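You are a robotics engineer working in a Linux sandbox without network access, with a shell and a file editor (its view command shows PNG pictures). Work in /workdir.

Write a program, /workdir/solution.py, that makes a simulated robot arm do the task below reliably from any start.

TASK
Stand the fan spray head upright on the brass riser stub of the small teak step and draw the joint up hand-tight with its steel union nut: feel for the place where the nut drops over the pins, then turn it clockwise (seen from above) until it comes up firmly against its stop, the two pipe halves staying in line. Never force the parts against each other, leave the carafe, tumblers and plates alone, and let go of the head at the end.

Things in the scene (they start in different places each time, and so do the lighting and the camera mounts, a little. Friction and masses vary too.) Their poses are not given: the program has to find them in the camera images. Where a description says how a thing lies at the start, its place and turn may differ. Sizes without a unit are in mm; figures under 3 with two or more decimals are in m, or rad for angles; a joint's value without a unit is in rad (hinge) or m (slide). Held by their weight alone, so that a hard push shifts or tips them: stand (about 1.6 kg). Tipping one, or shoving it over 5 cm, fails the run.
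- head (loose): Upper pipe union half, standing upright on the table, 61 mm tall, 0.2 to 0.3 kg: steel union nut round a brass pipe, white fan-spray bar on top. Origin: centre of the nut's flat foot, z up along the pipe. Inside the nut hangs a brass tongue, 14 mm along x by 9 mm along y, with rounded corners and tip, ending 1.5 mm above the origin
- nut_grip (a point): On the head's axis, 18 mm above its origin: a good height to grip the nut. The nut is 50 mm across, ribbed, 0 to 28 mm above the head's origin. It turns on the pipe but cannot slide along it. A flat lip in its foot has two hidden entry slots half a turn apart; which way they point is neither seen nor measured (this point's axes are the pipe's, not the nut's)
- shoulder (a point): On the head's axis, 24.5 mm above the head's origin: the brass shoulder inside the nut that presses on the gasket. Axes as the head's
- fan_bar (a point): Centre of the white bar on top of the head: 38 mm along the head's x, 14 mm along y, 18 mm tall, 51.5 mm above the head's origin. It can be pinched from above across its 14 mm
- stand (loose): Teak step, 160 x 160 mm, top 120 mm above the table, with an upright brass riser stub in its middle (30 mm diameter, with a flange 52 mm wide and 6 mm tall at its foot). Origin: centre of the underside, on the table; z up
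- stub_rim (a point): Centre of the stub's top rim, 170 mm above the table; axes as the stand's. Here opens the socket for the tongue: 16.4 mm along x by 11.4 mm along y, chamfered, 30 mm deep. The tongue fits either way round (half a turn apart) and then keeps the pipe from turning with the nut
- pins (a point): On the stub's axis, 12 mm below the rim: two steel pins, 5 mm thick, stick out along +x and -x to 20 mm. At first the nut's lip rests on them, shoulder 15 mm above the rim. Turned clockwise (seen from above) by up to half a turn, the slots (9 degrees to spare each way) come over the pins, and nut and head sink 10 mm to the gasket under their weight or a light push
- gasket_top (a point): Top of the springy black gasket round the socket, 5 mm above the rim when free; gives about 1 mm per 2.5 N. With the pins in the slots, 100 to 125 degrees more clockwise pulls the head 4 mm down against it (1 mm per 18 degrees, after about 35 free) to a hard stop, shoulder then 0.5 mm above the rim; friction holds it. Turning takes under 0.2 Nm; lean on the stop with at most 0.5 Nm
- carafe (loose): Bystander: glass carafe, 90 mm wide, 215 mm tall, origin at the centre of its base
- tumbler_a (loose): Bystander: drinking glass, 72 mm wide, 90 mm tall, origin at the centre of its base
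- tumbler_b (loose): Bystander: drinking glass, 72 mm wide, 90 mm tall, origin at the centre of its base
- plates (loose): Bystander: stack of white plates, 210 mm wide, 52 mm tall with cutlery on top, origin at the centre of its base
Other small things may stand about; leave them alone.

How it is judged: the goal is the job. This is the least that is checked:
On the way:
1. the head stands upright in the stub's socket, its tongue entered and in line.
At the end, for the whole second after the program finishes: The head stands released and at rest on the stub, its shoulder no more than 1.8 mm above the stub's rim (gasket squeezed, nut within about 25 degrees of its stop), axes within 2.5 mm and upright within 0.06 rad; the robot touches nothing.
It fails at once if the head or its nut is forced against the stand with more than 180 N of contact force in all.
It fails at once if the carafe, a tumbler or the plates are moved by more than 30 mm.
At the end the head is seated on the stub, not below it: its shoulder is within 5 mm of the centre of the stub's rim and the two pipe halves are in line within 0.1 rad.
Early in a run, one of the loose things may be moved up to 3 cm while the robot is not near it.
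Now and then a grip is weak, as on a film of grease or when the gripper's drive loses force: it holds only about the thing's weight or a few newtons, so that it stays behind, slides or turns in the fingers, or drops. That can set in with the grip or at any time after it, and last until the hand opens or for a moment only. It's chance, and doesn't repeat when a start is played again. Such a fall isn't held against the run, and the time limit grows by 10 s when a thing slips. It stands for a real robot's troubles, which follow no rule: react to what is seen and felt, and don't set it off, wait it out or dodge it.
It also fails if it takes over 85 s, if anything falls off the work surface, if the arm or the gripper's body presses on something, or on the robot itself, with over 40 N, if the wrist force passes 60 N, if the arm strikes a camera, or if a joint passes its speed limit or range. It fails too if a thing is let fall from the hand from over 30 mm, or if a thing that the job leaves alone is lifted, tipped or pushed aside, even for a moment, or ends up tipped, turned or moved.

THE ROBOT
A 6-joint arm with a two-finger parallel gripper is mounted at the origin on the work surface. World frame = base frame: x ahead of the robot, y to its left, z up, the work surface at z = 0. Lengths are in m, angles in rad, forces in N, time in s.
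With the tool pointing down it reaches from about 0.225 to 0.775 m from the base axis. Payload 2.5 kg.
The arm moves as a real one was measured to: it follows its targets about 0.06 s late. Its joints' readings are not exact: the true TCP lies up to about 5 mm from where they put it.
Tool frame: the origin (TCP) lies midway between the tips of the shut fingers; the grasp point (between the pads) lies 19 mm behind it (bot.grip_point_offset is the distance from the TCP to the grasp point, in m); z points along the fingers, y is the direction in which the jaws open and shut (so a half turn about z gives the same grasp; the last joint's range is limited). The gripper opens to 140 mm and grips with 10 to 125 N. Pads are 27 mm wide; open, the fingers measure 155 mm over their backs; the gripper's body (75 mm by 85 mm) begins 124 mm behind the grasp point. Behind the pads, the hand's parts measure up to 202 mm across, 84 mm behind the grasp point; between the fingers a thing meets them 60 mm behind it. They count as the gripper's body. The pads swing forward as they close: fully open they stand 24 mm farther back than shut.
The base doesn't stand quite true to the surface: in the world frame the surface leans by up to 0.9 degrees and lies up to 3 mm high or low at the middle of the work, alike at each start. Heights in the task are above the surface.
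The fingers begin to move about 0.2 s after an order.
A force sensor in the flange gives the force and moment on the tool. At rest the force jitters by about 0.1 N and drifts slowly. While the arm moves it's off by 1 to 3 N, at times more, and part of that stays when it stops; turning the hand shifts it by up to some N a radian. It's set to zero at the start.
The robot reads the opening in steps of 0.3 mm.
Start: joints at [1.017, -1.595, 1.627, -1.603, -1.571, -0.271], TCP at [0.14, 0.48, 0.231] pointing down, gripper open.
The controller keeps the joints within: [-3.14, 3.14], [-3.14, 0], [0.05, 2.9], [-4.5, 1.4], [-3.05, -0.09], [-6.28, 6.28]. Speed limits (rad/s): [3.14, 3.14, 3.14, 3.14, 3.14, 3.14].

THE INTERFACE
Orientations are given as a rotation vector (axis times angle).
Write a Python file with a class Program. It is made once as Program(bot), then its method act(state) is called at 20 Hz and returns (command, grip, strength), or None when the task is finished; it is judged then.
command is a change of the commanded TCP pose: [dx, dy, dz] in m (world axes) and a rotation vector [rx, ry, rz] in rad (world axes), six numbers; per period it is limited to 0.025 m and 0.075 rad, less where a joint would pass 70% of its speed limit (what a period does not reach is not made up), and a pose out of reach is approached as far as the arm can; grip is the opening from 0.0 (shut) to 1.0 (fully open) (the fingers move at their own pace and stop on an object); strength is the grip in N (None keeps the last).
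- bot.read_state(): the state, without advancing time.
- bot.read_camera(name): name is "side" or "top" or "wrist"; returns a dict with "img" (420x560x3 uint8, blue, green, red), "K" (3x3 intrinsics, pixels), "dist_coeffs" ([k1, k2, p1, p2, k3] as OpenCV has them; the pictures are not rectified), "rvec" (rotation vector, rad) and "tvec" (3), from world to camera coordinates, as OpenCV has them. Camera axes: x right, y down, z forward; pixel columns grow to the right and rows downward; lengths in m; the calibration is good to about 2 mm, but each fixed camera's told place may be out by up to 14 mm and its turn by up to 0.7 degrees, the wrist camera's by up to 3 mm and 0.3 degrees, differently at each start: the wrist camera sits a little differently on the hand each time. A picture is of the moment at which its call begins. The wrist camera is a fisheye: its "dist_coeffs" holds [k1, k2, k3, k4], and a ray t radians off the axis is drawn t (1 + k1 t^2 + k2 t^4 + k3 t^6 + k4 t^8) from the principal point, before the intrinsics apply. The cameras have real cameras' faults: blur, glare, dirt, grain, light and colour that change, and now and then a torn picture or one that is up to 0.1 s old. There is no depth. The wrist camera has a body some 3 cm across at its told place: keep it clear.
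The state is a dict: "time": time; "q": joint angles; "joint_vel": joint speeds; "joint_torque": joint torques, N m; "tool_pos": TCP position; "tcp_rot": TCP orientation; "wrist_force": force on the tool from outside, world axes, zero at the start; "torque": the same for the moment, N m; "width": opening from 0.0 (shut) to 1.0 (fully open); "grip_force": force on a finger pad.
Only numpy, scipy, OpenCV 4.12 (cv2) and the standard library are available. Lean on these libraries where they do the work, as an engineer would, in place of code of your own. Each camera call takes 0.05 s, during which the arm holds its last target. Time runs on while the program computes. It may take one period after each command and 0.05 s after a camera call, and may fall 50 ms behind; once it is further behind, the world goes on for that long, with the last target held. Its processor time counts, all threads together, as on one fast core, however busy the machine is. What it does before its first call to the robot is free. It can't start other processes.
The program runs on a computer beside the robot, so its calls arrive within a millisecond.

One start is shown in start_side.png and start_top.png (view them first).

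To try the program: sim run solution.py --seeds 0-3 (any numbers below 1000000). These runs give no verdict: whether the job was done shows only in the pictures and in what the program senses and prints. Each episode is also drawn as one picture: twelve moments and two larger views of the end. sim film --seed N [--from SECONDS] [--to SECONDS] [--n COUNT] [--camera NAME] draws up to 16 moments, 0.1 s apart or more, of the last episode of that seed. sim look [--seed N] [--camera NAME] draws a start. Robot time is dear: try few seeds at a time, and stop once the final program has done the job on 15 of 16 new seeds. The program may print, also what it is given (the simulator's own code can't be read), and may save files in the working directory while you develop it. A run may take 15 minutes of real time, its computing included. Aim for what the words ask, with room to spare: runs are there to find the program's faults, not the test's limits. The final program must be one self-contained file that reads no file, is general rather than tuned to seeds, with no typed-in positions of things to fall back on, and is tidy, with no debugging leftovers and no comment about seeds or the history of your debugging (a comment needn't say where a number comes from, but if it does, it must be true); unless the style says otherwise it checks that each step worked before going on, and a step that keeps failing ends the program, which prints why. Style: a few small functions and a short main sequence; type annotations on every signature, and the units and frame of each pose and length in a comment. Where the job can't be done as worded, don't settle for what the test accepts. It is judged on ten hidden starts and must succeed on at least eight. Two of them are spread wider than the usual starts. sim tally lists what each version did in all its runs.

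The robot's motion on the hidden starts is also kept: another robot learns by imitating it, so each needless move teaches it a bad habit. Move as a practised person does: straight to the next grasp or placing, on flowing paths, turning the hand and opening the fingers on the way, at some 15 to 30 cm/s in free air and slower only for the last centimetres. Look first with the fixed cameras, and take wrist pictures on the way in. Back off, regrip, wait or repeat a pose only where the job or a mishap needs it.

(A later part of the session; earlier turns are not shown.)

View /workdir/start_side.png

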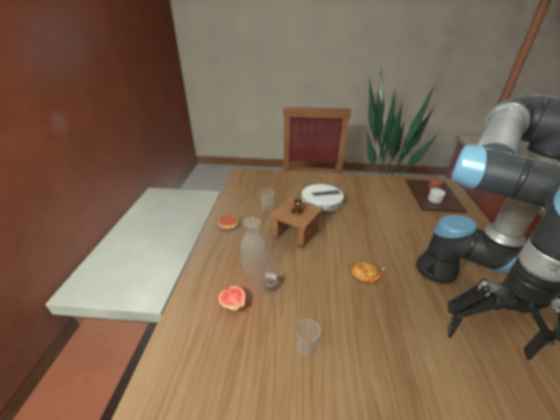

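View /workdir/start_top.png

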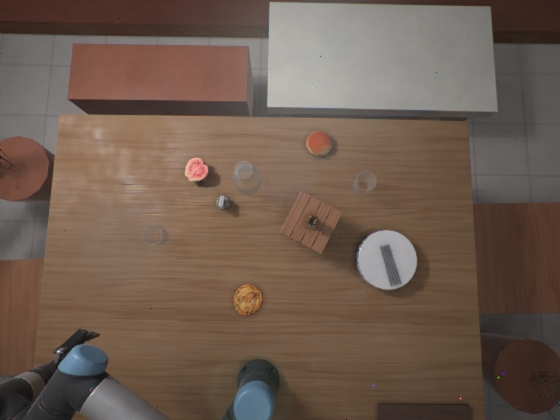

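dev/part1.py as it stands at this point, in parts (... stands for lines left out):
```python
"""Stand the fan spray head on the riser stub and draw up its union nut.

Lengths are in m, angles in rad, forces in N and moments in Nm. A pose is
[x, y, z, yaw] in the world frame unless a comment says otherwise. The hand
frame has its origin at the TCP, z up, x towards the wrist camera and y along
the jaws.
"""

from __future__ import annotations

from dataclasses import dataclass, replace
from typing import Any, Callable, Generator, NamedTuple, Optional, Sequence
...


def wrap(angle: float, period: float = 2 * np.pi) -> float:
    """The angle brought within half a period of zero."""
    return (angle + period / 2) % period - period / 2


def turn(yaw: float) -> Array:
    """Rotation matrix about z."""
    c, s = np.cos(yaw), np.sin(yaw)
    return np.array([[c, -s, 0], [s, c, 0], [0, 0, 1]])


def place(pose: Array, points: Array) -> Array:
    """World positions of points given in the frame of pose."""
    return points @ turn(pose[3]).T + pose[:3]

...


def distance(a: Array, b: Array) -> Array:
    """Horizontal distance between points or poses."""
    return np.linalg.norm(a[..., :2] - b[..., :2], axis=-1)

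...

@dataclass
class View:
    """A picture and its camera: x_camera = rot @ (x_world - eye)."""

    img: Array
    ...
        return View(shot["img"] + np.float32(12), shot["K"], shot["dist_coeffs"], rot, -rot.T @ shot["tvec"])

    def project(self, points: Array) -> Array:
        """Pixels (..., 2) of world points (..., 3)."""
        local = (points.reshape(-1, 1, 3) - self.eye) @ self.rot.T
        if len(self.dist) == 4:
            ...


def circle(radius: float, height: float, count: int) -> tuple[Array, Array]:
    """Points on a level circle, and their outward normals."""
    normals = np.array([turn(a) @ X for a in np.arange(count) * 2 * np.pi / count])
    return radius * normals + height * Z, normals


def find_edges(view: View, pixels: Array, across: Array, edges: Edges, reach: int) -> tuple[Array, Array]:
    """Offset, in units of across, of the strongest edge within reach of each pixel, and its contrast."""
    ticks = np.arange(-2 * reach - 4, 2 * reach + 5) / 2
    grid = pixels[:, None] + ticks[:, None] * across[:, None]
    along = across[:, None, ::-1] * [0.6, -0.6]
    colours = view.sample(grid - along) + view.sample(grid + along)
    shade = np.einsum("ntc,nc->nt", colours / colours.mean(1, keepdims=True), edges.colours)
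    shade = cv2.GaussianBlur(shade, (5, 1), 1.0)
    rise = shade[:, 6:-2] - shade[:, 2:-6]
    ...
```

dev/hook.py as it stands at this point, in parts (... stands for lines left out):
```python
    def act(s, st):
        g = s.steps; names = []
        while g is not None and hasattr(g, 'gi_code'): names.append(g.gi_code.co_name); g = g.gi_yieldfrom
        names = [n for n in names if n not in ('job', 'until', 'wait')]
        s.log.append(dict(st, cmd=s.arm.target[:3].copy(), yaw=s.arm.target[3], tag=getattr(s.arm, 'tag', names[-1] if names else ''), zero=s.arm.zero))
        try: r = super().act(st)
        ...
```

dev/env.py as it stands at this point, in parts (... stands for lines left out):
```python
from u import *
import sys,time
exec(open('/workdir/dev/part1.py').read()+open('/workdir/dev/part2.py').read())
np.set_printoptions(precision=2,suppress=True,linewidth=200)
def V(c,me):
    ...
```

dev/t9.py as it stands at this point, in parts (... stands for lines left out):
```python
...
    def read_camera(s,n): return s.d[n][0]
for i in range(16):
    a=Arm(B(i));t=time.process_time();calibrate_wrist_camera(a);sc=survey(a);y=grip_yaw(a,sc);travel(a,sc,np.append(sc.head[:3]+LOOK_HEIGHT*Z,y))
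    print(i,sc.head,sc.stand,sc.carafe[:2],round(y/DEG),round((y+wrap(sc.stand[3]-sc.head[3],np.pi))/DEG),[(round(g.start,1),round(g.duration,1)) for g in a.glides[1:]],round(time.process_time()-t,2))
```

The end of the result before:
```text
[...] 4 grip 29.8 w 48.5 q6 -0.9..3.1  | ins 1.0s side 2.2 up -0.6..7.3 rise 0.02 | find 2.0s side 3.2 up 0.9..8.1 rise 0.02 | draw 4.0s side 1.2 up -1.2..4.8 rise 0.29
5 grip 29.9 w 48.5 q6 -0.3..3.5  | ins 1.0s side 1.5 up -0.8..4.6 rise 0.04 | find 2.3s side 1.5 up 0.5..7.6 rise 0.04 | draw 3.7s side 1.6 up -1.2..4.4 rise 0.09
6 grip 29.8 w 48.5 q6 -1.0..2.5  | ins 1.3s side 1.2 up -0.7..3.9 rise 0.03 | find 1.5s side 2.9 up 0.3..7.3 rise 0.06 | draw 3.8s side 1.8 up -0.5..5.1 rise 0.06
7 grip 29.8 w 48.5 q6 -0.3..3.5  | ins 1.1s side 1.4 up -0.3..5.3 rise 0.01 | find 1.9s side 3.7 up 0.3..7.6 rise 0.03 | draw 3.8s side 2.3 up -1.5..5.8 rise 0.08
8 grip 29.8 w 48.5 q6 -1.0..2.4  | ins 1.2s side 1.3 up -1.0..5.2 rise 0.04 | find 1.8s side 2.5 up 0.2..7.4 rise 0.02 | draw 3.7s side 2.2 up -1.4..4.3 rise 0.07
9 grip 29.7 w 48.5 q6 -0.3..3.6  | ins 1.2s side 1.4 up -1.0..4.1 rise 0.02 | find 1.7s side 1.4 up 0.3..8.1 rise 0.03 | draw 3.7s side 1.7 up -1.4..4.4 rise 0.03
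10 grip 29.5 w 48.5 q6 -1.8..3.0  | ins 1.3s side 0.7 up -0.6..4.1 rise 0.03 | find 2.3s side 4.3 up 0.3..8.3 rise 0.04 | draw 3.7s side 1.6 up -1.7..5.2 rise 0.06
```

```bash
cd /workdir; cat > solution.py <<'E'
"""Stand the fan spray head on the riser stub and draw up its union nut.

The top camera finds the parts roughly and the wrist camera measures them on the way in.
The nut is gripped once: the same grip carries the head, enters the tongue and turns the nut.

Lengths are in m, angles in rad, forces in N, moments in Nm and times in s. A pose is
[x, y, z, yaw], in the world frame unless said otherwise. The hand frame has its origin at
the TCP, z up, x towards the wrist camera and y along the jaws; `held` is always the head's
pose in the hand frame.
"""

from __future__ import annotations

from dataclasses import dataclass, replace
from typing import Any, Callable, Generator, NamedTuple, Optional, Sequence

import cv2
import numpy as np
from scipy.spatial.transform import Rotation

cv2.setNumThreads(1)

Array = np.ndarray
Shape = Callable[[Array, Array], Array]  # true at the (x, y) that lie inside it
Steps = Generator[None, None, Any]  # yields once per control period
MM, DEG, PERIOD = 1e-3, np.pi / 180, 0.05
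X, Y, Z = np.eye(3)

# The head: m in its own frame.
NUT_RADIUS, NUT_TOP, BAR_TOP = 25 * MM, 28 * MM, 61 * MM
BAR_HALF = (19 * MM, 7 * MM)
HOLE_XS, HOLE_RADIUS = np.arange(-2, 3) * 7 * MM, 2 * MM  # the dark nozzle holes in the bar's top

# The stand: m in its own frame.
DECK, DECK_HALF, FLANGE_TOP, FLANGE_RADIUS = 120 * MM, 80 * MM, 126 * MM, 26 * MM
GAP_YS = np.arange(-1, 2) * 40 * MM  # the dark gaps between the slats, which run along x
GASKET_TOP = 175 * MM

# Levels: heights of the head's origin in the stand's frame, m.
HOVER, ON_PINS, ON_GASKET, TIGHT = GASKET_TOP + 12 * MM, 160.5 * MM, 150.5 * MM, 146 * MM

CARAFE_RADIUS, CARAFE_TOP = 45 * MM, 215 * MM  # m in its own frame

# Colour contrasts, as weights on (blue, green, red).
RED, BLUE, GREY = np.float32([0, 0.2, 0.8]), np.float32([0.6, 0.4, 0]), np.float32([0.3, 0.4, 0.3])
COOL, YELLOW = np.float32([1, 0, -1]), np.float32([-0.6, 1, -0.4])


class Mishap(Exception):
    """A step went wrong but can be tried again; the text says what happened."""


class Failure(Exception):
    """The job cannot be finished; the text says why."""


# ---------------------------------------------------------------- geometry


def wrap(angle: float, period: float = 2 * np.pi) -> float:
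    """The angle brought within half a period of zero."""
    return (angle + period / 2) % period - period / 2


def turn(yaw: float) -> Array:
    """Rotation matrix about z."""
    c, s = np.cos(yaw), np.sin(yaw)
    return np.array([[c, -s, 0], [s, c, 0], [0, 0, 1]])


def place(pose: Array, points: Array) -> Array:
    """World positions of points given in the frame of pose."""
    return points @ turn(pose[3]).T + pose[:3]


def local(pose: Array, points: Array) -> Array:
    """World points as seen in the frame of pose."""
    return (points - pose[:3]) @ turn(pose[3])


def above(pose: Array, height: float, yaw: float) -> Array:
    """The pose so high over another, with its own yaw."""
    return np.append(pose[:3] + height * Z, yaw)


def distance(a: Array, b: Array) -> Array:
    """Horizontal distance between points or poses."""
    return np.linalg.norm(a[..., :2] - b[..., :2], axis=-1)


def bearing(a: Array, b: Array) -> float:
    """Horizontal direction from a to b."""
    return np.arctan2(b[1] - a[1], b[0] - a[0])


def grid(centre: Array, ticks: Array) -> Array:
    """Points of a level grid round centre; rows run along x and columns along y."""
    return centre[:3] + ticks[:, None, None] * X + ticks[:, None] * Y


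# ---------------------------------------------------------------- pictures


@dataclass
class View:
    """A picture and its camera: x_camera = rot @ (x_world - eye)."""

    img: Array
    intrinsics: Array
    dist: Array
    rot: Array
    eye: Array  # m, world
    hand: Optional[Array] = None  # the hand's pose, where what it hides is to be left out

    def project(self, points: Array) -> Array:
        """Pixels (..., 2) of world points (..., 3)."""
        seen = (points.reshape(-1, 1, 3) - self.eye) @ self.rot.T
        if len(self.dist) == 4:
            flat = seen[..., :2] / np.maximum(seen[..., 2:], MM)
            pixels = cv2.fisheye.distortPoints(flat, self.intrinsics, self.dist)
        else:
            pixels = cv2.projectPoints(seen, np.zeros(3), np.zeros(3), self.intrinsics, self.dist)[0]
        return pixels.reshape(*points.shape[:-1], 2)

    def sample(self, pixels: Array) -> Array:
        """Colours at a 2-D grid of pixels, lifted off zero so that ratios stay calm in the dark."""
        return cv2.remap(self.img, np.float32(pixels), None, cv2.INTER_CUBIC, None, cv2.BORDER_REPLICATE).clip(0) + 12

    def clear(self, points: Array) -> Array:
        """Which world points are seen past the fingers and a head held in them."""
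        if self.hand is None:
            return np.ones(points.shape[:-1], bool)
        rays = points - self.eye
        at_tips = self.eye + rays * (self.hand[2] - self.eye[2]) / np.minimum(rays[..., 2:], -MM)
        x, y, _ = np.moveaxis(local(self.hand, at_tips), -1, 0)
        return (x > 16 * MM - 0.5 * np.clip(np.abs(y) - 40 * MM, 0, 70 * MM)) & (np.hypot(x, y) > 29 * MM)

    def plan(self, centre: Array, cells: int, step: float) -> tuple[Array, Array]:
        """Log colours on a level grid that reaches cells * step from centre, and where it is clear of the hand."""
        size, knots = 2 * cells + 1, 41
        points = grid(centre, ((np.arange(knots + 2) - 0.5) / knots - 0.5) * size * step)
        coarse = np.float32(np.dstack([self.project(points), self.clear(points)]))
        index = np.float32((np.arange(size) + 0.5) * knots / size + 0.5)
        fine = cv2.remap(coarse, *np.meshgrid(index, index), cv2.INTER_LINEAR)
        return np.log(self.sample(fine[..., :2])), fine[..., 2] > 0.5


# ---------------------------------------------------------------- finding a part by its patterns


class Layer(NamedTuple):
    """A level pattern on a part; m in the part's frame."""

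    height: float
    half: float  # half the width of the patch that is compared
    colour: Array  # the contrast that is high inside the shape
    shape: Shape
    floor: float  # contrast below which a match counts for less
    marks: bool = False  # match thin dark marks, not the colour itself
    round: bool = False  # the same at every yaw


def disc(radius: float) -> Shape:
    return lambda x, y: np.hypot(x, y) < radius


def holes(x: Array, y: Array) -> Array:
    return np.hypot(np.abs(x[..., None] - HOLE_XS).min(-1), y) < HOLE_RADIUS


def bar(x: Array, y: Array) -> Array:
    return (np.abs(x) < BAR_HALF[0]) & (np.abs(y) < BAR_HALF[1]) & ~holes(x, y)


def deck(x: Array, y: Array) -> Array:
    return (np.maximum(np.abs(x), np.abs(y)) < DECK_HALF) & (np.hypot(x, y) > FLANGE_RADIUS)


def gaps(x: Array, y: Array) -> Array:
    return deck(x, y) & (np.abs(y[..., None] - GAP_YS).min(-1) < 1.5 * MM)


HEAD = [
    Layer(NUT_TOP - 4 * MM, 38 * MM, COOL, disc(NUT_RADIUS), 0.15, round=True),
    Layer(BAR_TOP, 23 * MM, BLUE, bar, 0.15),
    Layer(BAR_TOP, 18 * MM, GREY, holes, 0.04, marks=True),
]
STAND = [
    Layer(DECK, 76 * MM, RED, gaps, 0.02, marks=True),
    Layer(FLANGE_TOP, 36 * MM, YELLOW, disc(FLANGE_RADIUS), 0.03, round=True),
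]
STAND_FROM_TOP = STAND + [Layer(GASKET_TOP - 2 * MM, 20 * MM, -RED, disc(14 * MM), 0.1, round=True)]
STAND_FROM_WRIST = STAND + [Layer(DECK, 110 * MM, -YELLOW, deck, 0.015)]
CARAFE = [
    Layer(60 * MM, 85 * MM, COOL, disc(CARAFE_RADIUS), 0.03, round=True),
    Layer(190 * MM, 60 * MM, COOL, disc(28 * MM), 0.03, round=True),
]


def patterns(layer: Layer, half: int, step: float, yaws: Array) -> list[Array]:
    """The layer's shape drawn at each yaw, reaching half * step from the part's origin, scaled for correlating."""
    ticks = np.linspace(-half, half, 4 * half + 1) * step
    drawing = cv2.GaussianBlur(np.float32(layer.shape(*np.meshgrid(ticks, ticks, indexing="ij"))), (0, 0), 1.2)
    warps = (cv2.getRotationMatrix2D((2 * half, 2 * half), yaw / DEG, 0.5) - [0, 0, half] for yaw in yaws)
    turned = (cv2.warpAffine(drawing, warp, (2 * half + 1,) * 2, borderMode=cv2.BORDER_REPLICATE) for warp in warps)
    return [(p - p.mean()) / (p.std() * p.size) for p in turned]


def correlate(view: View, layer: Layer, centre: Array, cells: int, step: float, yaws: Array) -> Array:
    """Normalised correlation [yaw, x, y] of a layer with the picture, for part origins on a grid round centre."""
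    half = round(layer.half / step)
    colours, clear = view.plan(centre[:3] + layer.height * Z, cells + half, step)
    plane, mask = colours @ layer.colour, np.float32(clear)
    if layer.marks:
        kernel = np.ones((2 * round(3.5 * MM / step) + 1,) * 2)
        plane = np.minimum(cv2.morphologyEx(plane, cv2.MORPH_BLACKHAT, kernel), 0.5)
    plane = (plane - plane.mean()) * mask
    seen, total, squares = (cv2.blur(a, (2 * half + 1,) * 2)[half:-half, half:-half] for a in (mask, plane, plane**2))
    mean = total / np.maximum(seen, 0.01)
    maps = []
    for pattern in patterns(layer, half, step, yaws[:1] if layer.round else yaws):
        hidden = 0 if clear.all() else mean * cv2.matchTemplate(mask, pattern, cv2.TM_CCORR)
        maps.append(cv2.matchTemplate(plane, pattern, cv2.TM_CCORR) - hidden)
    return np.array(maps) / np.sqrt(np.maximum(squares - mean * total, 0) + layer.floor**2)


def search(
    view: View, layers: list[Layer], centre: Array, reach: float, step: float, yaws: Array, avoid: Sequence[Array] = ()
) -> tuple[Array, float]:
    """The best matching pose within reach of centre and not at a spot to avoid, and its score (1 is perfect)."""
    cells = round(reach / step)
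    score = sum(correlate(view, layer, centre, cells, step, yaws) for layer in layers) / len(layers)
    origins = grid(centre, np.arange(-cells, cells + 1) * step)
    for spot in avoid:
        score[:, distance(origins, spot) < 70 * MM] = -1
    k, row, col = np.unravel_index(score.argmax(), score.shape)
    return np.append(origins[row, col], yaws[k]), score.max()


def half_turn(count: int) -> Array:
    """So many yaws, evenly spread over half a turn."""
    return (np.arange(count) / count - 0.5) * np.pi


# ---------------------------------------------------------------- measuring a part by its edges


class Edges(NamedTuple):
    """Points on a part's edges, one to a row; m in the part's frame."""

    points: Array
    normals: Array
    colours: Array  # the contrast that rises along the normal, or dips at a mark
    walls: Array  # a wall this tall hangs from the point; where it is in view, its foot is the edge
    marks: Array  # true for a thin dark line
    weights: Array
    twins: Array  # rows on to the point across a hole, or 0; the two give its centre whatever its size


def edge(
    points: Array, normals: Array, colour: Array, wall: float = 0, mark: bool = False, weight: float = 1, twins: Any = 0
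) -> Edges:
    vectors = (np.broadcast_to(v, points.shape) for v in (normals, colour))
    return Edges(points, *vectors, *(np.broadcast_to(v, len(points)) for v in (wall, mark, weight, twins)))


def join(parts: list[Edges]) -> Edges:
    return Edges(*map(np.concatenate, zip(*parts)))


def circle(radius: float, height: float, count: int) -> tuple[Array, Array]:
    """Points on a level circle, and their outward normals."""
    normals = np.array([turn(a) @ X for a in np.arange(count) * 2 * np.pi / count])
    return radius * normals + height * Z, normals


def head_edges() -> Edges:
    rim, normals = circle(HOLE_RADIUS, BAR_TOP, 8)
    rims = [edge(rim + x * X, normals, GREY, weight=1.5, twins=np.repeat([4, -4], 4)) for x in HOLE_XS]
    return join(rims + [edge(*circle(NUT_RADIUS, NUT_TOP, 24), -1.5 * COOL, weight=0.75)])


def stand_edges() -> Edges:
    lines = np.concatenate([np.linspace([-74 * MM, y, DECK], [74 * MM, y, DECK], 30) for y in GAP_YS])
    lines = lines[np.hypot(lines[:, 0], lines[:, 1]) > FLANGE_RADIUS + 5 * MM]
    flange = edge(*circle(FLANGE_RADIUS, FLANGE_TOP, 60), -4 * YELLOW, wall=FLANGE_TOP - DECK)
    return join([flange, edge(lines, Y, RED, mark=True)])


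def pad_edges() -> Edges:
    """Outlines of the fully open pads as the wrist camera sees them; given in mm in the hand frame."""
    parts = []
    for side in (-1, 1):
        face, back = side * 70.5, side * 76.3
        for start, end, normal in (
            ([-10, face, 24], [10, face, 24], -side * Y),
            ([-13, face, 28], [-13, face, 60], -X),
            ([13, back, 28], [13, back, 60], X),
        ):
            parts.append(edge(np.linspace(start, end, 10) * MM, normal, RED))
    return join(parts)


HEAD_EDGES, STAND_EDGES, PAD_EDGES = head_edges(), stand_edges(), pad_edges()
SPREAD = np.array([5 * MM, 5 * MM, 5 * MM, 0.1])  # how far a part's pose is expected from its guess


def find_edges(view: View, edges: Edges, pixels: Array, across: Array, reach: int) -> tuple[Array, Array]:
    """Offset, in units of across, of the strongest edge within reach of each pixel, and its contrast."""
    ticks = np.arange(-2 * reach - 4, 2 * reach + 5) / 2
    profiles = pixels[:, None] + ticks[:, None] * across[:, None]
    along = across[:, None, ::-1] * [0.6, -0.6]
    colours = view.sample(profiles - along) + view.sample(profiles + along)
    shade = np.einsum("ntc,nc->nt", colours / colours.mean(1, keepdims=True), edges.colours)
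    shade = cv2.GaussianBlur(shade, (5, 1), 1.0)
    rise, dip = shade[:, 6:-2] - shade[:, 2:-6], (shade[:, 8:] + shade[:, :-8]) / 2 - shade[:, 4:-4]
    response = np.where(edges.marks[:, None], dip, rise)
    rows, best = np.arange(len(pixels)), response[:, 1:-1].argmax(1) + 1
    before, peak, after = (response[rows, best + k] for k in (-1, 0, 1))
    vertex = np.clip((after - before) / np.maximum(4 * peak - 2 * before - 2 * after, 1e-6), -1, 1)
    offsets, contrast = ticks[4:-4][best] + vertex / 2, np.where(peak >= np.maximum(before, after), peak, 0)
    twins = rows + edges.twins
    return np.where(edges.twins, (offsets - offsets[twins]) / 2, offsets), np.minimum(contrast, contrast[twins])


def robust_solve(slopes: Array, offsets: Array, trust: Array, prior: Array) -> Array:
    """Solve slopes @ x = offsets with a unit pull towards prior, shedding outliers step by step."""
    misses = offsets
    for scale in (2.0, 1.0, 0.6, 0.4, 0.4):
        weighted = slopes.T * trust / (1 + (misses / scale) ** 2)
        x = np.linalg.solve(weighted @ slopes + np.eye(len(prior)), weighted @ offsets + prior)
        misses = offsets - slopes @ x
    return x


def fit(view: View, edges: Edges, guess: Array, spread: Array = SPREAD, reach: int = 3) -> tuple[Array, float]:
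    """The pose that lays the edges on the picture, and the share of marks or of outlines that fit, whichever is less."""
    clear = view.clear(place(guess, edges.points))
    kinds = [clear & (edges.marks == kind) for kind in set(edges.marks)]
    if min(kind.sum() for kind in kinds) < 12:
        return guess, 0.0
    facing = (edges.normals * (local(guess, view.eye) - edges.points)).sum(1) > 0
    points, pose = edges.points - np.outer(edges.walls * facing, Z), guess
    for window in (reach, 2, 2):
        pixels = view.project(place(pose, points))
        across = view.project(place(pose, points + 1.2 * MM * edges.normals)) - pixels
        across /= np.minimum(np.linalg.norm(across, axis=1, keepdims=True), 1)  # at least one pixel long
        offsets, contrast = find_edges(view, edges, pixels, across, window)
        moved = np.array([view.project(place(pose + d / 100, points)) - pixels for d in np.diag(spread)])
        slopes = 100 * (moved * across).sum(2).T / (across**2).sum(1, keepdims=True)
        trust = (2 * clear * edges.weights * np.clip(contrast / 0.15, 0, 1)) ** 2
        change = robust_solve(slopes, offsets, trust, (guess - pose) / spread)
        pose = pose + change * spread
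    good = (np.abs(offsets - slopes @ change) < 0.7) & (contrast > 0.05)
    return pose, min(good[kind].mean() for kind in kinds)


# ---------------------------------------------------------------- the arm

SPEED, SPIN, RAMP = 0.28, 1.2, 0.5  # m/s and rad/s in free air; s to get up to speed
FULL_OPENING, OPEN = 140 * MM, 76 * MM
SHUT = 42 * MM  # squeezes the nut, but cannot catch the bar if the nut slips out
GRIP = 30.0  # N
SENSOR_LEVER = 0.26  # m from the force sensor down to the nut
WRIST_LIMIT = 6.1  # rad, a little inside the last joint's range


class Glide(NamedTuple):
    """A smooth change of the hand's pose; glides that overlap in time add up."""

    change: Array
    start: float
    seconds: float

    def done(self, time: Array | float) -> Array:
        """The part of the change made by this time."""
        ramp = min(RAMP, self.seconds / 2)
        t = np.clip(time - self.start, 0, self.seconds)
        up, down = np.minimum(t, ramp), np.maximum(t - self.seconds + ramp, 0)
        gained, lost = (u / 2 - ramp * np.sin(np.pi * u / ramp) / (2 * np.pi) for u in (up, down))
        return np.multiply.outer((gained + t - up - lost) / (self.seconds - ramp), self.change)


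def duration(change: Array, speed: float = SPEED) -> float:
    """Seconds that a glide needs for this change of pose."""
    cruise = max(np.linalg.norm(change[:3]) / speed, abs(change[3]) / SPIN)
    return cruise + min(RAMP, 0.2 + cruise)


def lift(height: float) -> Array:
    """The change of pose that goes straight up."""
    return np.array([0, 0, height, 0])


class Arm:
    """The robot with its tool pointing down: glides, fingers, force sensor and cameras."""

    def __init__(self, bot: Any) -> None:
        self.bot, self.state = bot, bot.read_state()
        self.target = np.zeros(4)  # the pose last commanded; its yaw counts whole turns
        self.target = self.home = self.hand()
        self.opening = FULL_OPENING
        self.clock = 0.0  # s of commanded motion
        self.glides: list[Glide] = []
        self.recent: list[Array] = []  # the last readings of force and moment, world axes
        self.zero = np.zeros(6)  # the reading that counts as no contact
        self.mount_error = np.zeros(3)  # of the wrist camera's told place; m, hand frame

    def hand(self) -> Array:
        """The hand's measured pose."""
        yaw = bearing(0 * X, Rotation.from_rotvec(self.state["tcp_rot"]).apply(X))
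        return np.append(self.state["tool_pos"], self.target[3] + wrap(yaw - self.target[3]))

    def width(self) -> float:
        return self.state["width"] * FULL_OPENING

    def on_nut(self) -> bool:
        return abs(self.width() - 2 * NUT_RADIUS) < 4 * MM

    def wrist_room(self, pose: Array) -> float:
        """About how far the hand could still turn clockwise from this pose."""
        hand = self.hand()
        swing = bearing(0 * X, pose) - bearing(0 * X, hand)
        return WRIST_LIMIT - self.state["q"][5] - swing + pose[3] - hand[3]

    def goal(self) -> Array:
        """The pose in which the present glides end."""
        return self.target + sum(g.change - g.done(self.clock) for g in self.glides)

    def time_left(self) -> float:
        return max((g.start + g.seconds - self.clock for g in self.glides), default=0.0)

    def glide(self, change: Array, seconds: float, delay: float = 0.0) -> None:
        self.glides.append(Glide(change, self.clock + delay, seconds))

    def steer(self, goal: Array) -> None:
        """Start a move to goal, or bend the present one to end there."""
        change = goal - self.goal()
        self.glide(change, max(duration(change), self.time_left()))

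    def until(self, seconds_left: float = 0.0) -> Steps:
        """Run the glides until so much of them is left."""
        while self.time_left() > seconds_left + 1e-6:
            yield

    def tare(self) -> None:
        self.zero = np.median(self.recent, axis=0)

    def feel(self) -> tuple[float, Array, float]:
        """Upward force, level force [x, y] and moment about z on the tool since the last tare, world axes.

        The level force comes from the moments, which drift far less than the force readings as the hand turns.
        """
        _, _, up, mx, my, mz = self.recent[-1] - self.zero
        return up, np.array([-my, mx]) / SENSOR_LEVER, mz

    def look(self, camera: str = "wrist") -> View:
        self.state = self.bot.read_state()
        shot = self.bot.read_camera(camera)
        rot = Rotation.from_rotvec(shot["rvec"]).as_matrix()
        view = View(np.float32(shot["img"]), shot["K"], shot["dist_coeffs"], rot, -rot.T @ shot["tvec"])
        if camera == "wrist":
            view.hand = self.hand()
            view.eye = view.eye - turn(view.hand[3]) @ self.mount_error
        return view

    def sense(self, state: dict[str, Any]) -> None:
        self.state = state
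        self.recent = self.recent[-5:] + [np.concatenate([state["wrist_force"], state["torque"]])]

    def command(self) -> tuple[Array, float, float]:
        """Advance the glides by one period."""
        step = sum((g.done(self.clock + PERIOD) - g.done(self.clock) for g in self.glides), np.zeros(4))
        self.clock += PERIOD
        self.glides = [g for g in self.glides if g.start + g.seconds > self.clock + 1e-6]
        self.target = self.target + step
        return np.concatenate([step[:3], step[3] * Z]), self.opening / FULL_OPENING, GRIP


def wait(seconds: float) -> Steps:
    for _ in range(round(seconds / PERIOD)):
        yield


def comply(arm: Arm, held: Array, push: float, spin: float = 0.0, sink: float = 0.0) -> None:
    """For one period: give way sideways, seek a downward push (N), sink (m/s) and turn the nut clockwise (rad/s)."""
    up, side, _ = arm.feel()
    yaw = arm.target[3]
    step = (turn(yaw) - turn(yaw - spin * PERIOD)) @ held[:3]
    step[:2] += np.clip(0.04 * MM * (side - np.clip(side, -0.6, 0.6)), -0.3 * MM, 0.3 * MM)
    step[2] = min(0.035 * MM * (up - push), MM) - sink * PERIOD
    arm.glide(np.append(step, -spin * PERIOD), PERIOD)


# ---------------------------------------------------------------- seeing the scene

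WORKSPACE, WORKSPACE_HALF = np.array([0.5, 0.0, 0.0]), 0.45  # m, world: the square searched ahead of the base
GRIP_HEIGHT = 8 * MM  # TCP over the head's origin when gripping: the pads cover the nut's upper two thirds
LOOK_HEIGHT = 95 * MM  # TCP over the head's origin with the fingers clear above the bar


@dataclass
class Scene:
    """The best known poses of the things on the table, and the top picture that first showed them."""

    head: Array
    stand: Array
    carafe: Array
    top: View


def calibrate_wrist_camera(arm: Arm) -> None:
    """Measure the error of the camera's told place from where it sees the open pads."""
    for _ in range(3):
        view = replace(arm.look(), hand=None)
        seen, quality = fit(view, PAD_EDGES, arm.hand(), np.array([3 * MM, 3 * MM, 3 * MM, 0.005]), reach=6)
        if quality > 0.6:
            arm.mount_error = local(arm.hand(), seen[:3])
            return
    print("The pads are not seen clearly: trusting the wrist camera's told place.")


def survey(arm: Arm, not_head: Sequence[Array] = ()) -> Scene:
    """Find the head, the stand and the carafe to a few cm with the top camera."""
    for _ in range(4):
        top = arm.look("top")
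        head, head_score = search(top, HEAD, WORKSPACE, WORKSPACE_HALF, 3 * MM, half_turn(12), not_head)
        stand, stand_score = search(top, STAND_FROM_TOP, WORKSPACE, WORKSPACE_HALF, 3 * MM, half_turn(30))
        if head_score > 0.3 and stand_score > 0.35:
            carafe, _ = search(top, CARAFE, WORKSPACE, WORKSPACE_HALF, 6 * MM, half_turn(1), [head])
            return Scene(head, stand, carafe, top)
    raise Failure(f"the top camera does not show {'the head standing upright' if stand_score > 0.35 else 'the stand'}")


def see_head(view: View, near: Array, reach: float = 60 * MM) -> Optional[Array]:
    """The pose of the upright head in a wrist picture, if it is within reach of near and at about its height."""
    view = replace(view, hand=None)
    guess, score = search(view, HEAD, near, reach, 1.5 * MM, half_turn(18))
    pose, quality = fit(view, HEAD_EDGES, guess)
    if quality < 0.78:  # the match may be out by a hole or two along the bar
        fits = [fit(view, HEAD_EDGES, np.append(place(guess, x * X), guess[3])) for x in HOLE_XS]
        pose, quality = max(fits, key=lambda result: result[1])
    return pose if score > 0.22 and quality > 0.58 else None


def see_held(view: View) -> Optional[Array]:
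    """The head's pose in the hand frame, if a wrist picture shows it between the fingers."""
    head = see_head(view, view.hand[:3] - GRIP_HEIGHT * Z, 20 * MM)
    return None if head is None else np.append(local(view.hand, head[:3]), head[3] - view.hand[3])


def see_stand(view: View, scene: Scene) -> bool:
    """Improve the stand's pose from a wrist picture; returns whether it was measured finely."""
    if view.clear(place(scene.stand, STAND_EDGES.points)).mean() < 0.05:
        return False
    yaws = scene.stand[3] + np.arange(-3, 4) * 4 * DEG
    guess, score = search(view, STAND_FROM_WRIST, scene.stand, 60 * MM, 2.5 * MM, yaws)
    pose, quality = fit(view, STAND_EDGES, guess)
    fine = score > 0.15 and quality > 0.42
    if fine or score > 0.28:
        scene.stand = pose if fine else guess
    return fine


def measure_held(arm: Arm, before: Optional[Array] = None) -> Array:
    """The head's pose in the hand frame; the one known before stands unless the head has clearly slid."""
    for _ in range(3):
        held = see_held(arm.look())
        if held is not None:
            return held if before is None or np.linalg.norm(held[:3] - before[:3]) > 3.5 * MM else before
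    raise Mishap("the head is not seen between the fingers")


def see_in_socket(arm: Arm, scene: Scene) -> Optional[Array]:
    """The head's pose, if the wrist camera shows it standing in the socket."""
    for _ in range(3):
        head = see_head(arm.look(), scene.stand[:3] + ON_GASKET * Z, 20 * MM)
        if head is not None and distance(head, scene.stand) < 8 * MM and head[2] - scene.stand[2] < ON_PINS + 5 * MM:
            return head
    return None


def level(arm: Arm, scene: Scene, held: Array) -> float:
    """Height of the held head's origin in the stand's frame."""
    return arm.hand()[2] + held[2] - scene.stand[2]


# ---------------------------------------------------------------- planning

WHOLE_TURN, LAST_TURN = 320 * DEG, 145 * DEG  # the most the nut can need: in all, and once it has dropped


def safe_height(scene: Scene, points: Array) -> Array:
    """The lowest TCP height at which the hand may pass over each world point."""
    height = np.full(len(points), 115 * MM)  # clears tumblers, plates and food
    tall = ((scene.stand, 140 * MM, DECK), (scene.stand, 60 * MM, GASKET_TOP), (scene.carafe, CARAFE_RADIUS, CARAFE_TOP))
    for thing, radius, top in tall:
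        gap = distance(points, thing) - radius
        under_pads, under_links = gap < 45 * MM, gap < 110 * MM
        height = np.maximum(height, np.select([under_pads, under_links], [top + 22 * MM, top - 50 * MM]))
    return height


def climb_timing(scene: Scene, low: Array, far: Array, apex: float, crossing: float) -> tuple[float, float]:
    """Seconds for the gentlest safe climb from low to apex, and its head start on the crossing to far."""
    rise = lift(apex - low[2])
    for ends_after in np.arange(crossing, -0.1, -0.1):
        seconds, lead = max(ends_after, duration(rise)), max(duration(rise) - ends_after, 0)
        times = np.linspace(0, seconds, 30)
        path = low + Glide(rise, 0, seconds).done(times) + Glide((far - low) * [1, 1, 0, 0], lead, crossing).done(times)
        floor = np.minimum(safe_height(scene, path), low[2] + 4 * distance(path, low))
        if np.all(path[:, 2] > np.minimum(floor, apex) - 3 * MM):
            break
    return seconds, lead


def travel(arm: Arm, scene: Scene, goal: Array) -> None:
    """Start one flowing move to goal, as straight as the things on the table allow."""
    start = arm.goal()
    cross = (goal - start) * [1, 1, 0, 1]
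    crossing = duration(cross)
    on_the_way = safe_height(scene, np.linspace(start, goal, 20)).max() - 8 * MM
    apex = max(start[2], goal[2], on_the_way if distance(start, goal) > 40 * MM else 0)
    rising, lead = climb_timing(scene, start, goal, apex, crossing) if apex > start[2] else (PERIOD, 0.0)
    sinking, lag = climb_timing(scene, goal, start, apex, crossing) if apex > goal[2] else (PERIOD, 0.0)
    arm.glide(lift(apex - start[2]), rising)
    arm.glide(cross, crossing, lead)
    arm.glide(lift(goal[2] - apex), sinking, max(lead + crossing + lag - sinking, 0))


def crowding(scene: Scene, yaws: Array) -> Array:
    """How near the hand comes to other things when gripping the head at each yaw; 0 is all clear."""
    cells, step = 30, 5 * MM
    tint = cv2.GaussianBlur(scene.top.plan(scene.head[:3] + 40 * MM * Z, cells, step)[0], (0, 0), 1.5) @ COOL
    clutter = np.clip(np.abs(tint - np.median(tint)) / 0.1 - 0.5, 0, 1)  # whatever is not coloured like the table
    outline = np.array([[x, y, 0] for x in (-20, 0, 20) for y in (-105, -85, -65, -50, 50, 65, 85, 105)]) * MM
    fingers = np.array([place(above(scene.head, 0, yaw), outline) for yaw in yaws])
    cameras = np.array([place(above(scene.head, 0, yaw), 75 * MM * X) for yaw in yaws])
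    to_stand = np.abs(local(scene.stand, fingers)[..., :2]).max(2).min(1) - DECK_HALF
    to_carafe = np.minimum(distance(fingers, scene.carafe).min(1), distance(cameras, scene.carafe)) - CARAFE_RADIUS
    rows, cols = np.moveaxis(np.round((fingers - scene.head[:3])[..., :2] / step).astype(int) + cells, -1, 0)
    squeeze = sum((np.maximum(45 * MM - gap, 0) / (15 * MM)) ** 2 for gap in (to_stand, to_carafe))
    return squeeze + 0.3 * clutter[rows, cols].sum(1)


def grip_yaw(arm: Arm, scene: Scene) -> float:
    """The hand's yaw for gripping the round nut.

    It keeps the fingers clear of other things and leaves the wrist room for the whole turn;
    beyond that it turns the hand little and has the camera face the way the hand goes.
    """
    yaws = arm.home[3] + np.arange(-15, 13) * 10 * DEG
    at_stand = yaws + wrap(scene.stand[3] - scene.head[3], np.pi)
    cramped = np.array([arm.wrist_room(above(scene.stand, 0, yaw)) < WHOLE_TURN for yaw in at_stand])
    ahead = [yaws - bearing(scene.head, scene.stand), at_stand - bearing(scene.head, scene.stand)]
    if distance(arm.target, scene.head) > 0.1:
        ahead.append(yaws - bearing(arm.target, scene.head))
    blind = np.maximum(0.2 - np.cos(ahead), 0).sum(0)
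    return yaws[np.argmin(crowding(scene, yaws) + 2 * cramped + 0.35 * np.abs(yaws - arm.target[3]) + 0.6 * blind)]


def over_socket(stand: Array, held: Array, near_yaw: float) -> Array:
    """The hand pose, turned little from near_yaw, in which the held head hovers in line with the socket."""
    yaw = near_yaw + wrap(stand[3] - held[3] - near_yaw, np.pi)
    return np.append(stand[:3] + HOVER * Z - turn(yaw) @ held[:3], yaw)


# ---------------------------------------------------------------- fetching the head


def approach(arm: Arm, scene: Scene) -> Steps:
    """Bring the open hand over the head, measuring it and the stand on the way in."""
    yaw = grip_yaw(arm, scene)
    arm.opening = OPEN
    travel(arm, scene, above(scene.head, LOOK_HEIGHT, yaw))
    for seconds_left in (0.8, 0.25, 0.0, 0.0, 0.0):
        yield from arm.until(seconds_left)
        view = arm.look()
        see_stand(view, scene)
        head = see_head(view, scene.head)
        if head is not None:
            scene.head = head
            arm.steer(above(head, LOOK_HEIGHT, yaw))
            if distance(head, view.hand) < 15 * MM:
                return
    raise Mishap("no upright head is seen under the hand")


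def close_on_nut(arm: Arm) -> Steps:
    """Shut the fingers on the nut; returns held."""
    arm.opening = SHUT
    for _ in range(20):
        before = arm.width()
        yield
        if arm.on_nut() and before - arm.width() < 0.4 * MM:
            return measure_held(arm)
    raise Mishap("the fingers did not close on the nut")


def pick(arm: Arm, scene: Scene) -> Steps:
    """Go down round the head and grip its nut; returns held."""
    down = lift(GRIP_HEIGHT - LOOK_HEIGHT)
    arm.glide(down, duration(down, 0.18), max(arm.time_left() - 0.4, 0))
    arm.tare()
    for _ in arm.until(0.15):
        yield
        if arm.feel()[0] > 12:
            raise Mishap("the fingers met something on the way down")
    held = yield from close_on_nut(arm)
    scene.head[:3] = place(arm.hand(), held[:3])
    if abs(held[0]) > 6 * MM or held[2] < -17 * MM:
        raise Mishap("the nut is not in the middle of the pads")
    return held


def holding(arm: Arm, steps: Steps) -> Steps:
    """Run steps for as long as the head stays in the fingers."""
    for _ in steps:
        yield
        if not arm.on_nut():
            raise Mishap("the head slipped out of the fingers")


def carry(arm: Arm, scene: Scene, held: Array) -> Steps:
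    """Carry the head to just above the socket, measuring both in the same pictures; returns held."""
    travel(arm, scene, over_socket(scene.stand, held, arm.target[3]))
    for seconds_left in (0.65, 0.0, 0.0, 0.0, 0.0, 0.0, 0.0):
        yield from holding(arm, arm.until(seconds_left))
        view = arm.look()
        measured, seen = see_stand(view, scene), see_held(view)
        held = held if seen is None else seen
        goal = over_socket(scene.stand, held, arm.goal()[3])
        if not measured and not seconds_left:
            goal[:3] = place(goal, -20 * MM * X)  # brings the flange out from behind the head
        arm.steer(goal)
        if measured and seen is not None and distance(goal, view.hand) < 3 * MM:
            return held
    raise Mishap("the head and the stub are not seen in line")


def lower(arm: Arm, scene: Scene, held: Array) -> Steps:
    """Lower the head until the nut rests on the pins, feeling round in a spiral if the tongue is caught."""
    yield from arm.until(0.15)
    arm.tare()
    pressed = 0
    while pressed < 120:
        up, height = arm.feel()[0], level(arm, scene, held)
        entered = height < ON_PINS + 4.5 * MM
        if height < ON_GASKET or (entered and up > 3.5):
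            return
        pressed += up > 2.5
        if up > 2.5 and pressed > 4 and not entered:
            sweep = turn(0.35 * pressed) @ X * pressed * 0.02 * MM
            arm.glide(np.append(sweep, 0.02 * np.cos(0.2 * pressed)), PERIOD)
        sink = np.interp(height, [ON_PINS + 2 * MM, ON_PINS + 7 * MM, GASKET_TOP + 3 * MM, HOVER], [4, 22, 22, 40]) * MM
        comply(arm, held, push=5, sink=sink if up < 2.5 else 0)
        yield
    raise Mishap("the tongue did not find the socket")


def insert(arm: Arm, scene: Scene, held: Array) -> Steps:
    """Enter the tongue, check that it is in, and take the stand's height from the pins; returns held."""
    yield from holding(arm, lower(arm, scene, held))
    held = measure_held(arm, held)
    excess = level(arm, scene, held) - ON_PINS
    if excess > 5 * MM:
        raise Mishap("the fingers slid down the nut before the tongue was in")
    if excess > -5 * MM:
        scene.stand[2] += excess
    return held


def put_back(arm: Arm, scene: Scene) -> Steps:
    """Stand the held head where it was picked up."""
    arm.steer(above(arm.target, max(scene.stand[2] + HOVER + 20 * MM - arm.target[2], 0), arm.target[3]))
    yield from arm.until(0.1)
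    travel(arm, scene, above(scene.head, 40 * MM, arm.target[3]))
    yield from arm.until()
    arm.tare()
    while arm.feel()[0] < 4 and arm.target[2] > scene.head[2]:
        comply(arm, np.zeros(4), push=5, sink=25 * MM)
        yield


def let_go(arm: Arm, clear_of: Array) -> Steps:
    """Open the fingers and lift them clear of a head standing at this world position."""
    arm.opening = OPEN
    for _ in range(20):
        yield
        if arm.width() > 2 * NUT_RADIUS + 10 * MM:
            arm.steer(arm.target + lift(max(clear_of[2] + LOOK_HEIGHT - arm.target[2], 0)))
            return (yield from arm.until())
    raise Failure("the fingers do not open")


def find_head_again(arm: Arm, scene: Scene, not_head: list[Array]) -> Steps:
    """Look for the released head where it stood and under the hand, else with the top camera; returns the scene."""
    view = arm.look()
    for near in (scene.head, np.append(view.hand[:2], scene.head[2])):
        head = see_head(view, near)
        if head is not None:
            return replace(scene, head=head)
    if distance(view.hand, scene.head) < 10 * MM:
        not_head.append(scene.head)
    travel(arm, scene, arm.home)
    yield from arm.until()
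    return survey(arm, not_head)


def seat_head(arm: Arm, scene: Scene) -> Steps:
    """Get the head into the socket, starting over after a mishap; returns the scene, and held if it still is."""
    not_head: list[Array] = []
    for _ in range(4):
        try:
            yield from approach(arm, scene)
            held = yield from pick(arm, scene)
            held = yield from carry(arm, scene, held)
            return scene, (yield from insert(arm, scene, held))
        except Mishap as mishap:
            print(f"Mishap: {mishap}.")
        arm.glides.clear()
        yield from wait(0.3)
        at_stub = distance(arm.target, scene.stand) < 30 * MM
        if at_stub and see_in_socket(arm, scene) is not None:
            return scene, None
        if at_stub and arm.on_nut():
            yield from put_back(arm, scene)
            at_stub = False
        yield from let_go(arm, scene.stand[:3] + ON_PINS * Z if at_stub else scene.head)
        scene = yield from find_head_again(arm, scene, not_head)
    raise Failure("the head could not be stood in the socket")


# ---------------------------------------------------------------- making the joint

BRISK, GENTLE = 0.9, 0.28  # rad/s: turning the nut freely, and near its stop
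STOP_RISE = 0.13  # Nm within a few degrees; with the arm's lag the nut then leans on its stop with about 0.3 Nm


def find_slots(arm: Arm, scene: Scene, held: Array) -> Steps:
    """Turn the nut under a light push, slowing as the push gives way, until it starts to drop over the pins."""
    start_yaw, start = arm.target[3], level(arm, scene, held)
    spin, twists = 0.0, [arm.feel()[2]] * 4
    while level(arm, scene, held) > start - 3 * MM:
        if start_yaw - arm.target[3] > 215 * DEG or arm.wrist_room(arm.target) < 0 or len(twists) > 10 / PERIOD:
            raise Mishap("the nut did not drop")
        up, _, twist = arm.feel()
        blocked = twist - twists[-4] > STOP_RISE
        spin = -GENTLE if blocked else min(spin + 0.25, BRISK * np.clip((up - 1.5) / 3, 0.1, 1))
        twists.append(twist)
        comply(arm, held, push=6.5, spin=spin, sink=8 * MM if up < 2.5 else 0)
        yield


def follow_drop(arm: Arm, scene: Scene, held: Array) -> Steps:
    """Sink with the nut until the gasket pushes back; returns held."""
    for _ in range(30):
        up, height = arm.feel()[0], level(arm, scene, held)
        if height < TIGHT or (height < ON_GASKET + 1.5 * MM and up > 2):
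            break
        comply(arm, held, push=5, sink=14 * MM if up < 3 else 0)
        yield
    held = measure_held(arm, held)
    if level(arm, scene, held) > ON_GASKET + 2.5 * MM:
        raise Mishap("the nut did not go down to the gasket")
    return held


def draw_up(arm: Arm, held: Array, free_turn: float) -> Steps:
    """Turn the nut, briskly through the angle known to be free, until the moment rises sharply at its stop."""
    start_yaw, spin, twists = arm.target[3], 0.0, [arm.feel()[2]] * 10
    while start_yaw - arm.target[3] < LAST_TURN and arm.wrist_room(arm.target) > 0:
        to_go = free_turn - (start_yaw - arm.target[3])
        spin = min(spin + 0.25, np.interp(to_go, [0, 12 * DEG], [GENTLE, BRISK]))
        comply(arm, held, push=3, spin=spin)
        yield
        twists.append(arm.feel()[2])
        running = np.median(twists[-10:-2])
        if twists[-1] - running > (STOP_RISE if to_go < 0 else 0.2):
            yield from wait(0.15)
            if arm.feel()[2] - running > STOP_RISE:
                return
    raise Mishap("the hand turned without coming to the nut's stop")


def tighten(arm: Arm, scene: Scene, held: Array) -> Steps:
    """Bring the nut from wherever it is to its stop, and check that the gasket is squeezed."""
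    free_turn, slack = 0.0, 4.5 * MM  # after a fresh grip the level is known from pictures only
    if level(arm, scene, held) > (ON_PINS + ON_GASKET) / 2:
        yield from find_slots(arm, scene, held)
        held = yield from follow_drop(arm, scene, held)
        free_turn, slack = 105 * DEG, 2 * MM
    yield from draw_up(arm, held, free_turn)
    if level(arm, scene, measure_held(arm, held)) > TIGHT + slack:
        raise Mishap("the nut stopped before the gasket was squeezed")


def regrip(arm: Arm, scene: Scene) -> Steps:
    """Leave the head in its socket and take the nut afresh, with room for the wrist to turn; returns held."""
    arm.opening = OPEN
    yield from wait(0.4)
    head = see_in_socket(arm, scene)
    if head is None:
        raise Mishap("the head is not seen in the socket")
    needed = WHOLE_TURN if head[2] - scene.stand[2] > (ON_PINS + ON_GASKET) / 2 else LAST_TURN
    arm.steer(above(head, GRIP_HEIGHT, arm.target[3] + max(needed - arm.wrist_room(arm.target), 0)))
    yield from arm.until()
    yield from wait(0.15)
    arm.tare()
    arm.zero[2] -= 2.5  # about the head's weight, which the hand is to bear again
    return (yield from close_on_nut(arm))


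def make_joint(arm: Arm, scene: Scene, held: Optional[Array]) -> Steps:
    """Tighten the nut, taking a fresh grip after each mishap; returns whether it came up to its stop."""
    for _ in range(5):
        try:
            if held is None:
                held = yield from regrip(arm, scene)
            yield from tighten(arm, scene, held)
            return True
        except Mishap as mishap:
            print(f"Mishap: {mishap}.")
            held = None
    return False


def job(arm: Arm) -> Steps:
    calibrate_wrist_camera(arm)
    scene, held = yield from seat_head(arm, survey(arm))
    tight = yield from make_joint(arm, scene, held)
    yield from let_go(arm, arm.target[:3] - GRIP_HEIGHT * Z)
    if not tight:
        raise Failure("the nut could not be drawn up to its stop")
    if see_in_socket(arm, scene) is None:
        raise Failure("the released head is not seen on the stub")
    print("Done: the nut is drawn up to its stop and the head is released.")


class Program:
    def __init__(self, bot: Any) -> None:
        self.arm = Arm(bot)
        self.steps = job(self.arm)

    def act(self, state: dict[str, Any]) -> Optional[tuple[Array, float, float]]:
        self.arm.sense(state)
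        try:
            next(self.steps)
        except StopIteration:
            return None
        except Failure as failure:
            print(f"Stopped: {failure}.")
            return None
        return self.arm.command()
E
awk 'length>120{print FILENAME": "FNR}' solution.py; wc -l solution.py
python3 - <<'E'
s=open('dev/hook.py').read()
s=s.replace("('job', 'until', 'wait')","('job', 'until', 'wait', 'holding')")
s+='''

np.set_printoptions(precision=4, suppress=True)
_search, _fit, _sh, _ss = search, fit, see_head, see_stand
_L = {}
def search(*a, **k):
    r = _search(*a, **k); _L['s'] = r[1]; _L['q'] = 0; return r
def fit(*a, **k):
    r = _fit(*a, **k); _L['q'] = max(_L.get('q', 0), r[1]); return r
def see_head(v, *a):
    r = _sh(v, *a); print('   H %.2f %.2f' % (_L['s'], _L['q']), None if r is None else (local(v.hand, r[:3]) * 1000).round(1), end=''); return r
def see_stand(v, sc):
    _L.update(s=0, q=0); r = _ss(v, sc); print('\\n   S %.2f %.2f' % (_L['s'], _L['q']), (sc.stand * 1000).round(1), end=''); return r
_du = draw_up
def draw_up(arm, held, free):
    y = arm.target[3]; z = arm.hand()[2]; t = arm.feel()[2]
    yield from _du(arm, held, free)
    print('\\n   stop after %.0f deg, sank %.1f, twist %.2f' % ((y - arm.target[3]) / DEG, (z - arm.hand()[2]) * 1000, arm.feel()[2] - t))
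_ti = tighten
def tighten(arm, sc, held):
    y = arm.target[3]; z = level(arm, sc, held)
    yield from _ti(arm, sc, held)
    print('\\n   level %.1f -> %.1f, turned %.0f' % (z * 1000, level(arm, sc, held) * 1000, (y - arm.target[3]) / DEG))
'''
open('dev/hook.py','w').write(s)
E
cat > dev/go.sh <<'E'
#!/bin/bash
cd /workdir; cat solution.py dev/hook.py $INJ > dev/try.py
for s in "$@"; do rm -f data/run.pkl; sim run dev/try.py --seeds $s | grep -v '^1 run' | grep -v '^ *$'; mv data/run.pkl data/r$s.pkl; done
E
sed -i "s#exec(open('/workdir/dev/part1.py').read()+open('/workdir/dev/part2.py').read())#sys.path.insert(0,'/workdir'); from solution import *; from u import grid#; s#^from u import \*#from u import *; import sys#" dev/env.py dev/t9.py
sed -i 's/a.glides\[1:\]/a.glides/; s/g.duration/g.seconds/' dev/t9.py; python3 dev/t9.py 2>&1 | sed 's/np.float64//g'; dev/go.sh 11 12
```

```text
solution.py: 337
solution.py: 596
954 solution.py
0 [ 0.533 -0.213  0.     0.262] [ 0.554  0.09   0.    -0.524] [ 0.8   -0.054] 54 9 [(0.0, 0.1), (0.0, (3.3)), ((2.5), (1.0))] 0.21
1 [ 0.518  0.12   0.    -0.262] [ 0.563 -0.123  0.     0.419] [0.776 0.018] -36 3 [(0.0, 0.1), (0.0, (2.4)), ((1.5), (1.0))] 0.14
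2 [ 0.638 -0.099  0.    -0.262] [ 0.551  0.117  0.    -0.419] [ 0.788 -0.054] 64 55 [(0.0, 0.1), (0.0, (3.2)), ((2.4), (1.0))] 0.2
3 [0.392 0.162 0.    0.   ] [ 0.419 -0.144  0.     0.105] [ 0.8   -0.012] -16 -10 [(0.0, 0.1), (0.0, (2.0)), ((1.1), (1.0))] 0.17
4 [ 0.56  -0.06   0.    -0.262] [ 0.509  0.261  0.    -0.419] [0.788 0.024] 34 25 [(0.0, 0.1), (0.0, (2.9)), ((2.1), (1.0))] 0.17
5 [ 0.602  0.063  0.    -0.785] [ 0.467 -0.24   0.    -0.209] [ 0.788 -0.03 ] -66 -33 [(0.0, 0.1), (0.0, (2.7)), ((1.9), (1.0))] 0.2
6 [ 0.524 -0.162  0.     0.   ] [ 0.515  0.147  0.    -0.105] [0.734 0.06 ] 24 18 [(0.0, 0.1), (0.0, (3.2)), ((2.3), (1.0))] 0.22
7 [ 0.539  0.132  0.    -0.262] [ 0.434 -0.087  0.    -0.314] [ 0.74  -0.036] -36 -39 [(0.0, 0.1), (0.0, (2.4)), ((1.6), (1.0))] 0.16
8 [ 0.515 -0.276  0.    -0.262] [0.5   0.243 0.    0.314] [ 0.8  -0.06] 14 47 [(0.0, 0.1), (0.0, (3.5)), ((2.7), (1.0))] 0.16
9 [0.542 0.168 0.    0.524] [ 0.626 -0.195  0.     0.314] [ 0.806 -0.042] 14 2 [(0.0, 0.1), (0.0, (2.3)), ((1.5), (1.0))] 0.17
10 [ 0.467 -0.096  0.     0.524] [ 0.509  0.048  0.    -0.314] [ 0.752 -0.012] 74 26 [(0.0, 0.1), (0.0, (2.9)), ((2.1), (1.0))] 0.17
11 [ 0.47  -0.18   0.    -0.785] [ 0.572  0.135  0.    -0.524] [ 0.764 -0.024] 24 39 [(0.0, 0.1), (0.0, (3.1)), ((2.3), (1.0))] 0.16
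12 [ 0.545  0.273  0.    -0.524] [ 0.422 -0.108  0.    -0.314] [0.746 0.   ] -36 -24 [(0.0, 0.1), (0.0, (2.1)), ((1.3), (1.0))] 0.17
13 [ 0.59   0.255  0.    -0.524] [ 0.512 -0.222  0.    -0.209] [0.77 0.  ] -36 -18 [(0.0, 0.1), (0.0, (2.3)), ((1.5), (1.0))] 0.17
14 [0.611 0.27  0.    0.524] [ 0.638 -0.183  0.     0.419] [0.752 0.006] -6 -12 [(0.0, 0.1), (0.0, (2.3)), ((1.5), (1.0))] 0.16
15 [ 0.473 -0.216  0.    -0.524] [ 0.485  0.117  0.    -0.419] [0.776 0.078] 14 20 [(0.0, 0.1), (0.0, (3.3)), ((2.4), (1.0))] 0.16
seed 11: ran (16.64 s, 0.14 s of it while the program computed)
  peaks (forces smoothed over 0.04 s; joint_speed as a share of its limit): {'wrist_N': 6.04, 'joint_speed': 0.29}
  printed:
       S 0.49 0.52 [ 588.6  129.1    2.7 -477.9]   H 0.60 0.72 [ -35.1 -153.1 -225.1]
       S 0.30 0.53 [ 587.2  128.1    2.9 -478.9]   H 0.55 0.92 [  -0.2  -16.1 -118.6]
       S 0.41 0.38 [ 584.7  130.6    2.9 -478.9]   H 0.58 0.94 [ -0.2   5.4 -92.5]   H 0.43 0.81 [ 1.2  0.1 -7. ]
       S 0.44 0.47 [ 587.9  133.2    7.1 -476. ]   H 0.46 0.78 [ 1.1  0.  -7.1]
       S 0.39 0.63 [ 588.1  132.1    5.4 -474.9]   H 0.47 0.75 [ 1.1  0.  -7.1]   H 0.48 0.80 [ 1.3  0.1 -6.8]   H 0.36 0.81 [ 1.2  0.  -6.7]
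       stop after 125 deg, sank 3.3, twist 0.26
       H 0.48 0.84 [ 1.2  0.2 -7.6]
       level 160.5 -> 146.8, turned 185
       H 0.53 0.98 [  1.8   0.2 -94.4]Done: the nut is drawn up to its stop and the head is released.
seed 11 drawn, picture: /workdir/pics/film_32_11.png
seed 12: ran (16.17 s, 0.07 s of it while the program computed)
  peaks (forces smoothed over 0.04 s; joint_speed as a share of its limit): {'wrist_N': 6.26, 'joint_speed': 0.29}
  printed:
       S 0.31 0.65 [ 423.7 -126.9    0.1 -334.9]   H 0.60 0.88 [ 115.6  -58.7 -222.9]
       S 0.26 0.44 [ 421.3 -125.7    0.6 -289.7]   H 0.60 0.94 [  14.5   15.8 -110.2]
       S 0.28 0.47 [ 421.7 -125.1    0.7 -332. ]   H 0.57 0.91 [ -0.1   0.2 -94.9]   H 0.42 0.83 [-0.6 -0.7 -8.8]
       S 0.44 0.58 [ 423.7 -122.7    5.7 -328.1]   H 0.41 0.78 [-0.4 -0.6 -8.4]
       S 0.41 0.54 [ 422.7 -124.     1.9 -323. ]   H 0.42 0.84 [-0.4 -0.6 -8.4]   H 0.43 0.84 [-0.5 -0.5 -8.8]   H 0.49 0.84 [-0.7 -0.5 -9.2]
       stop after 126 deg, sank 3.1, twist 0.31
       H 0.43 0.86 [-1.  -0.4 -9.4]
       level 160.5 -> 146.8, turned 198
       H 0.55 0.94 [ -0.7   0.6 -94.8]Done: the nut is drawn up to its stop and the head is released.
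seed 12 drawn, picture: /workdir/pics/film_33_12.png
```

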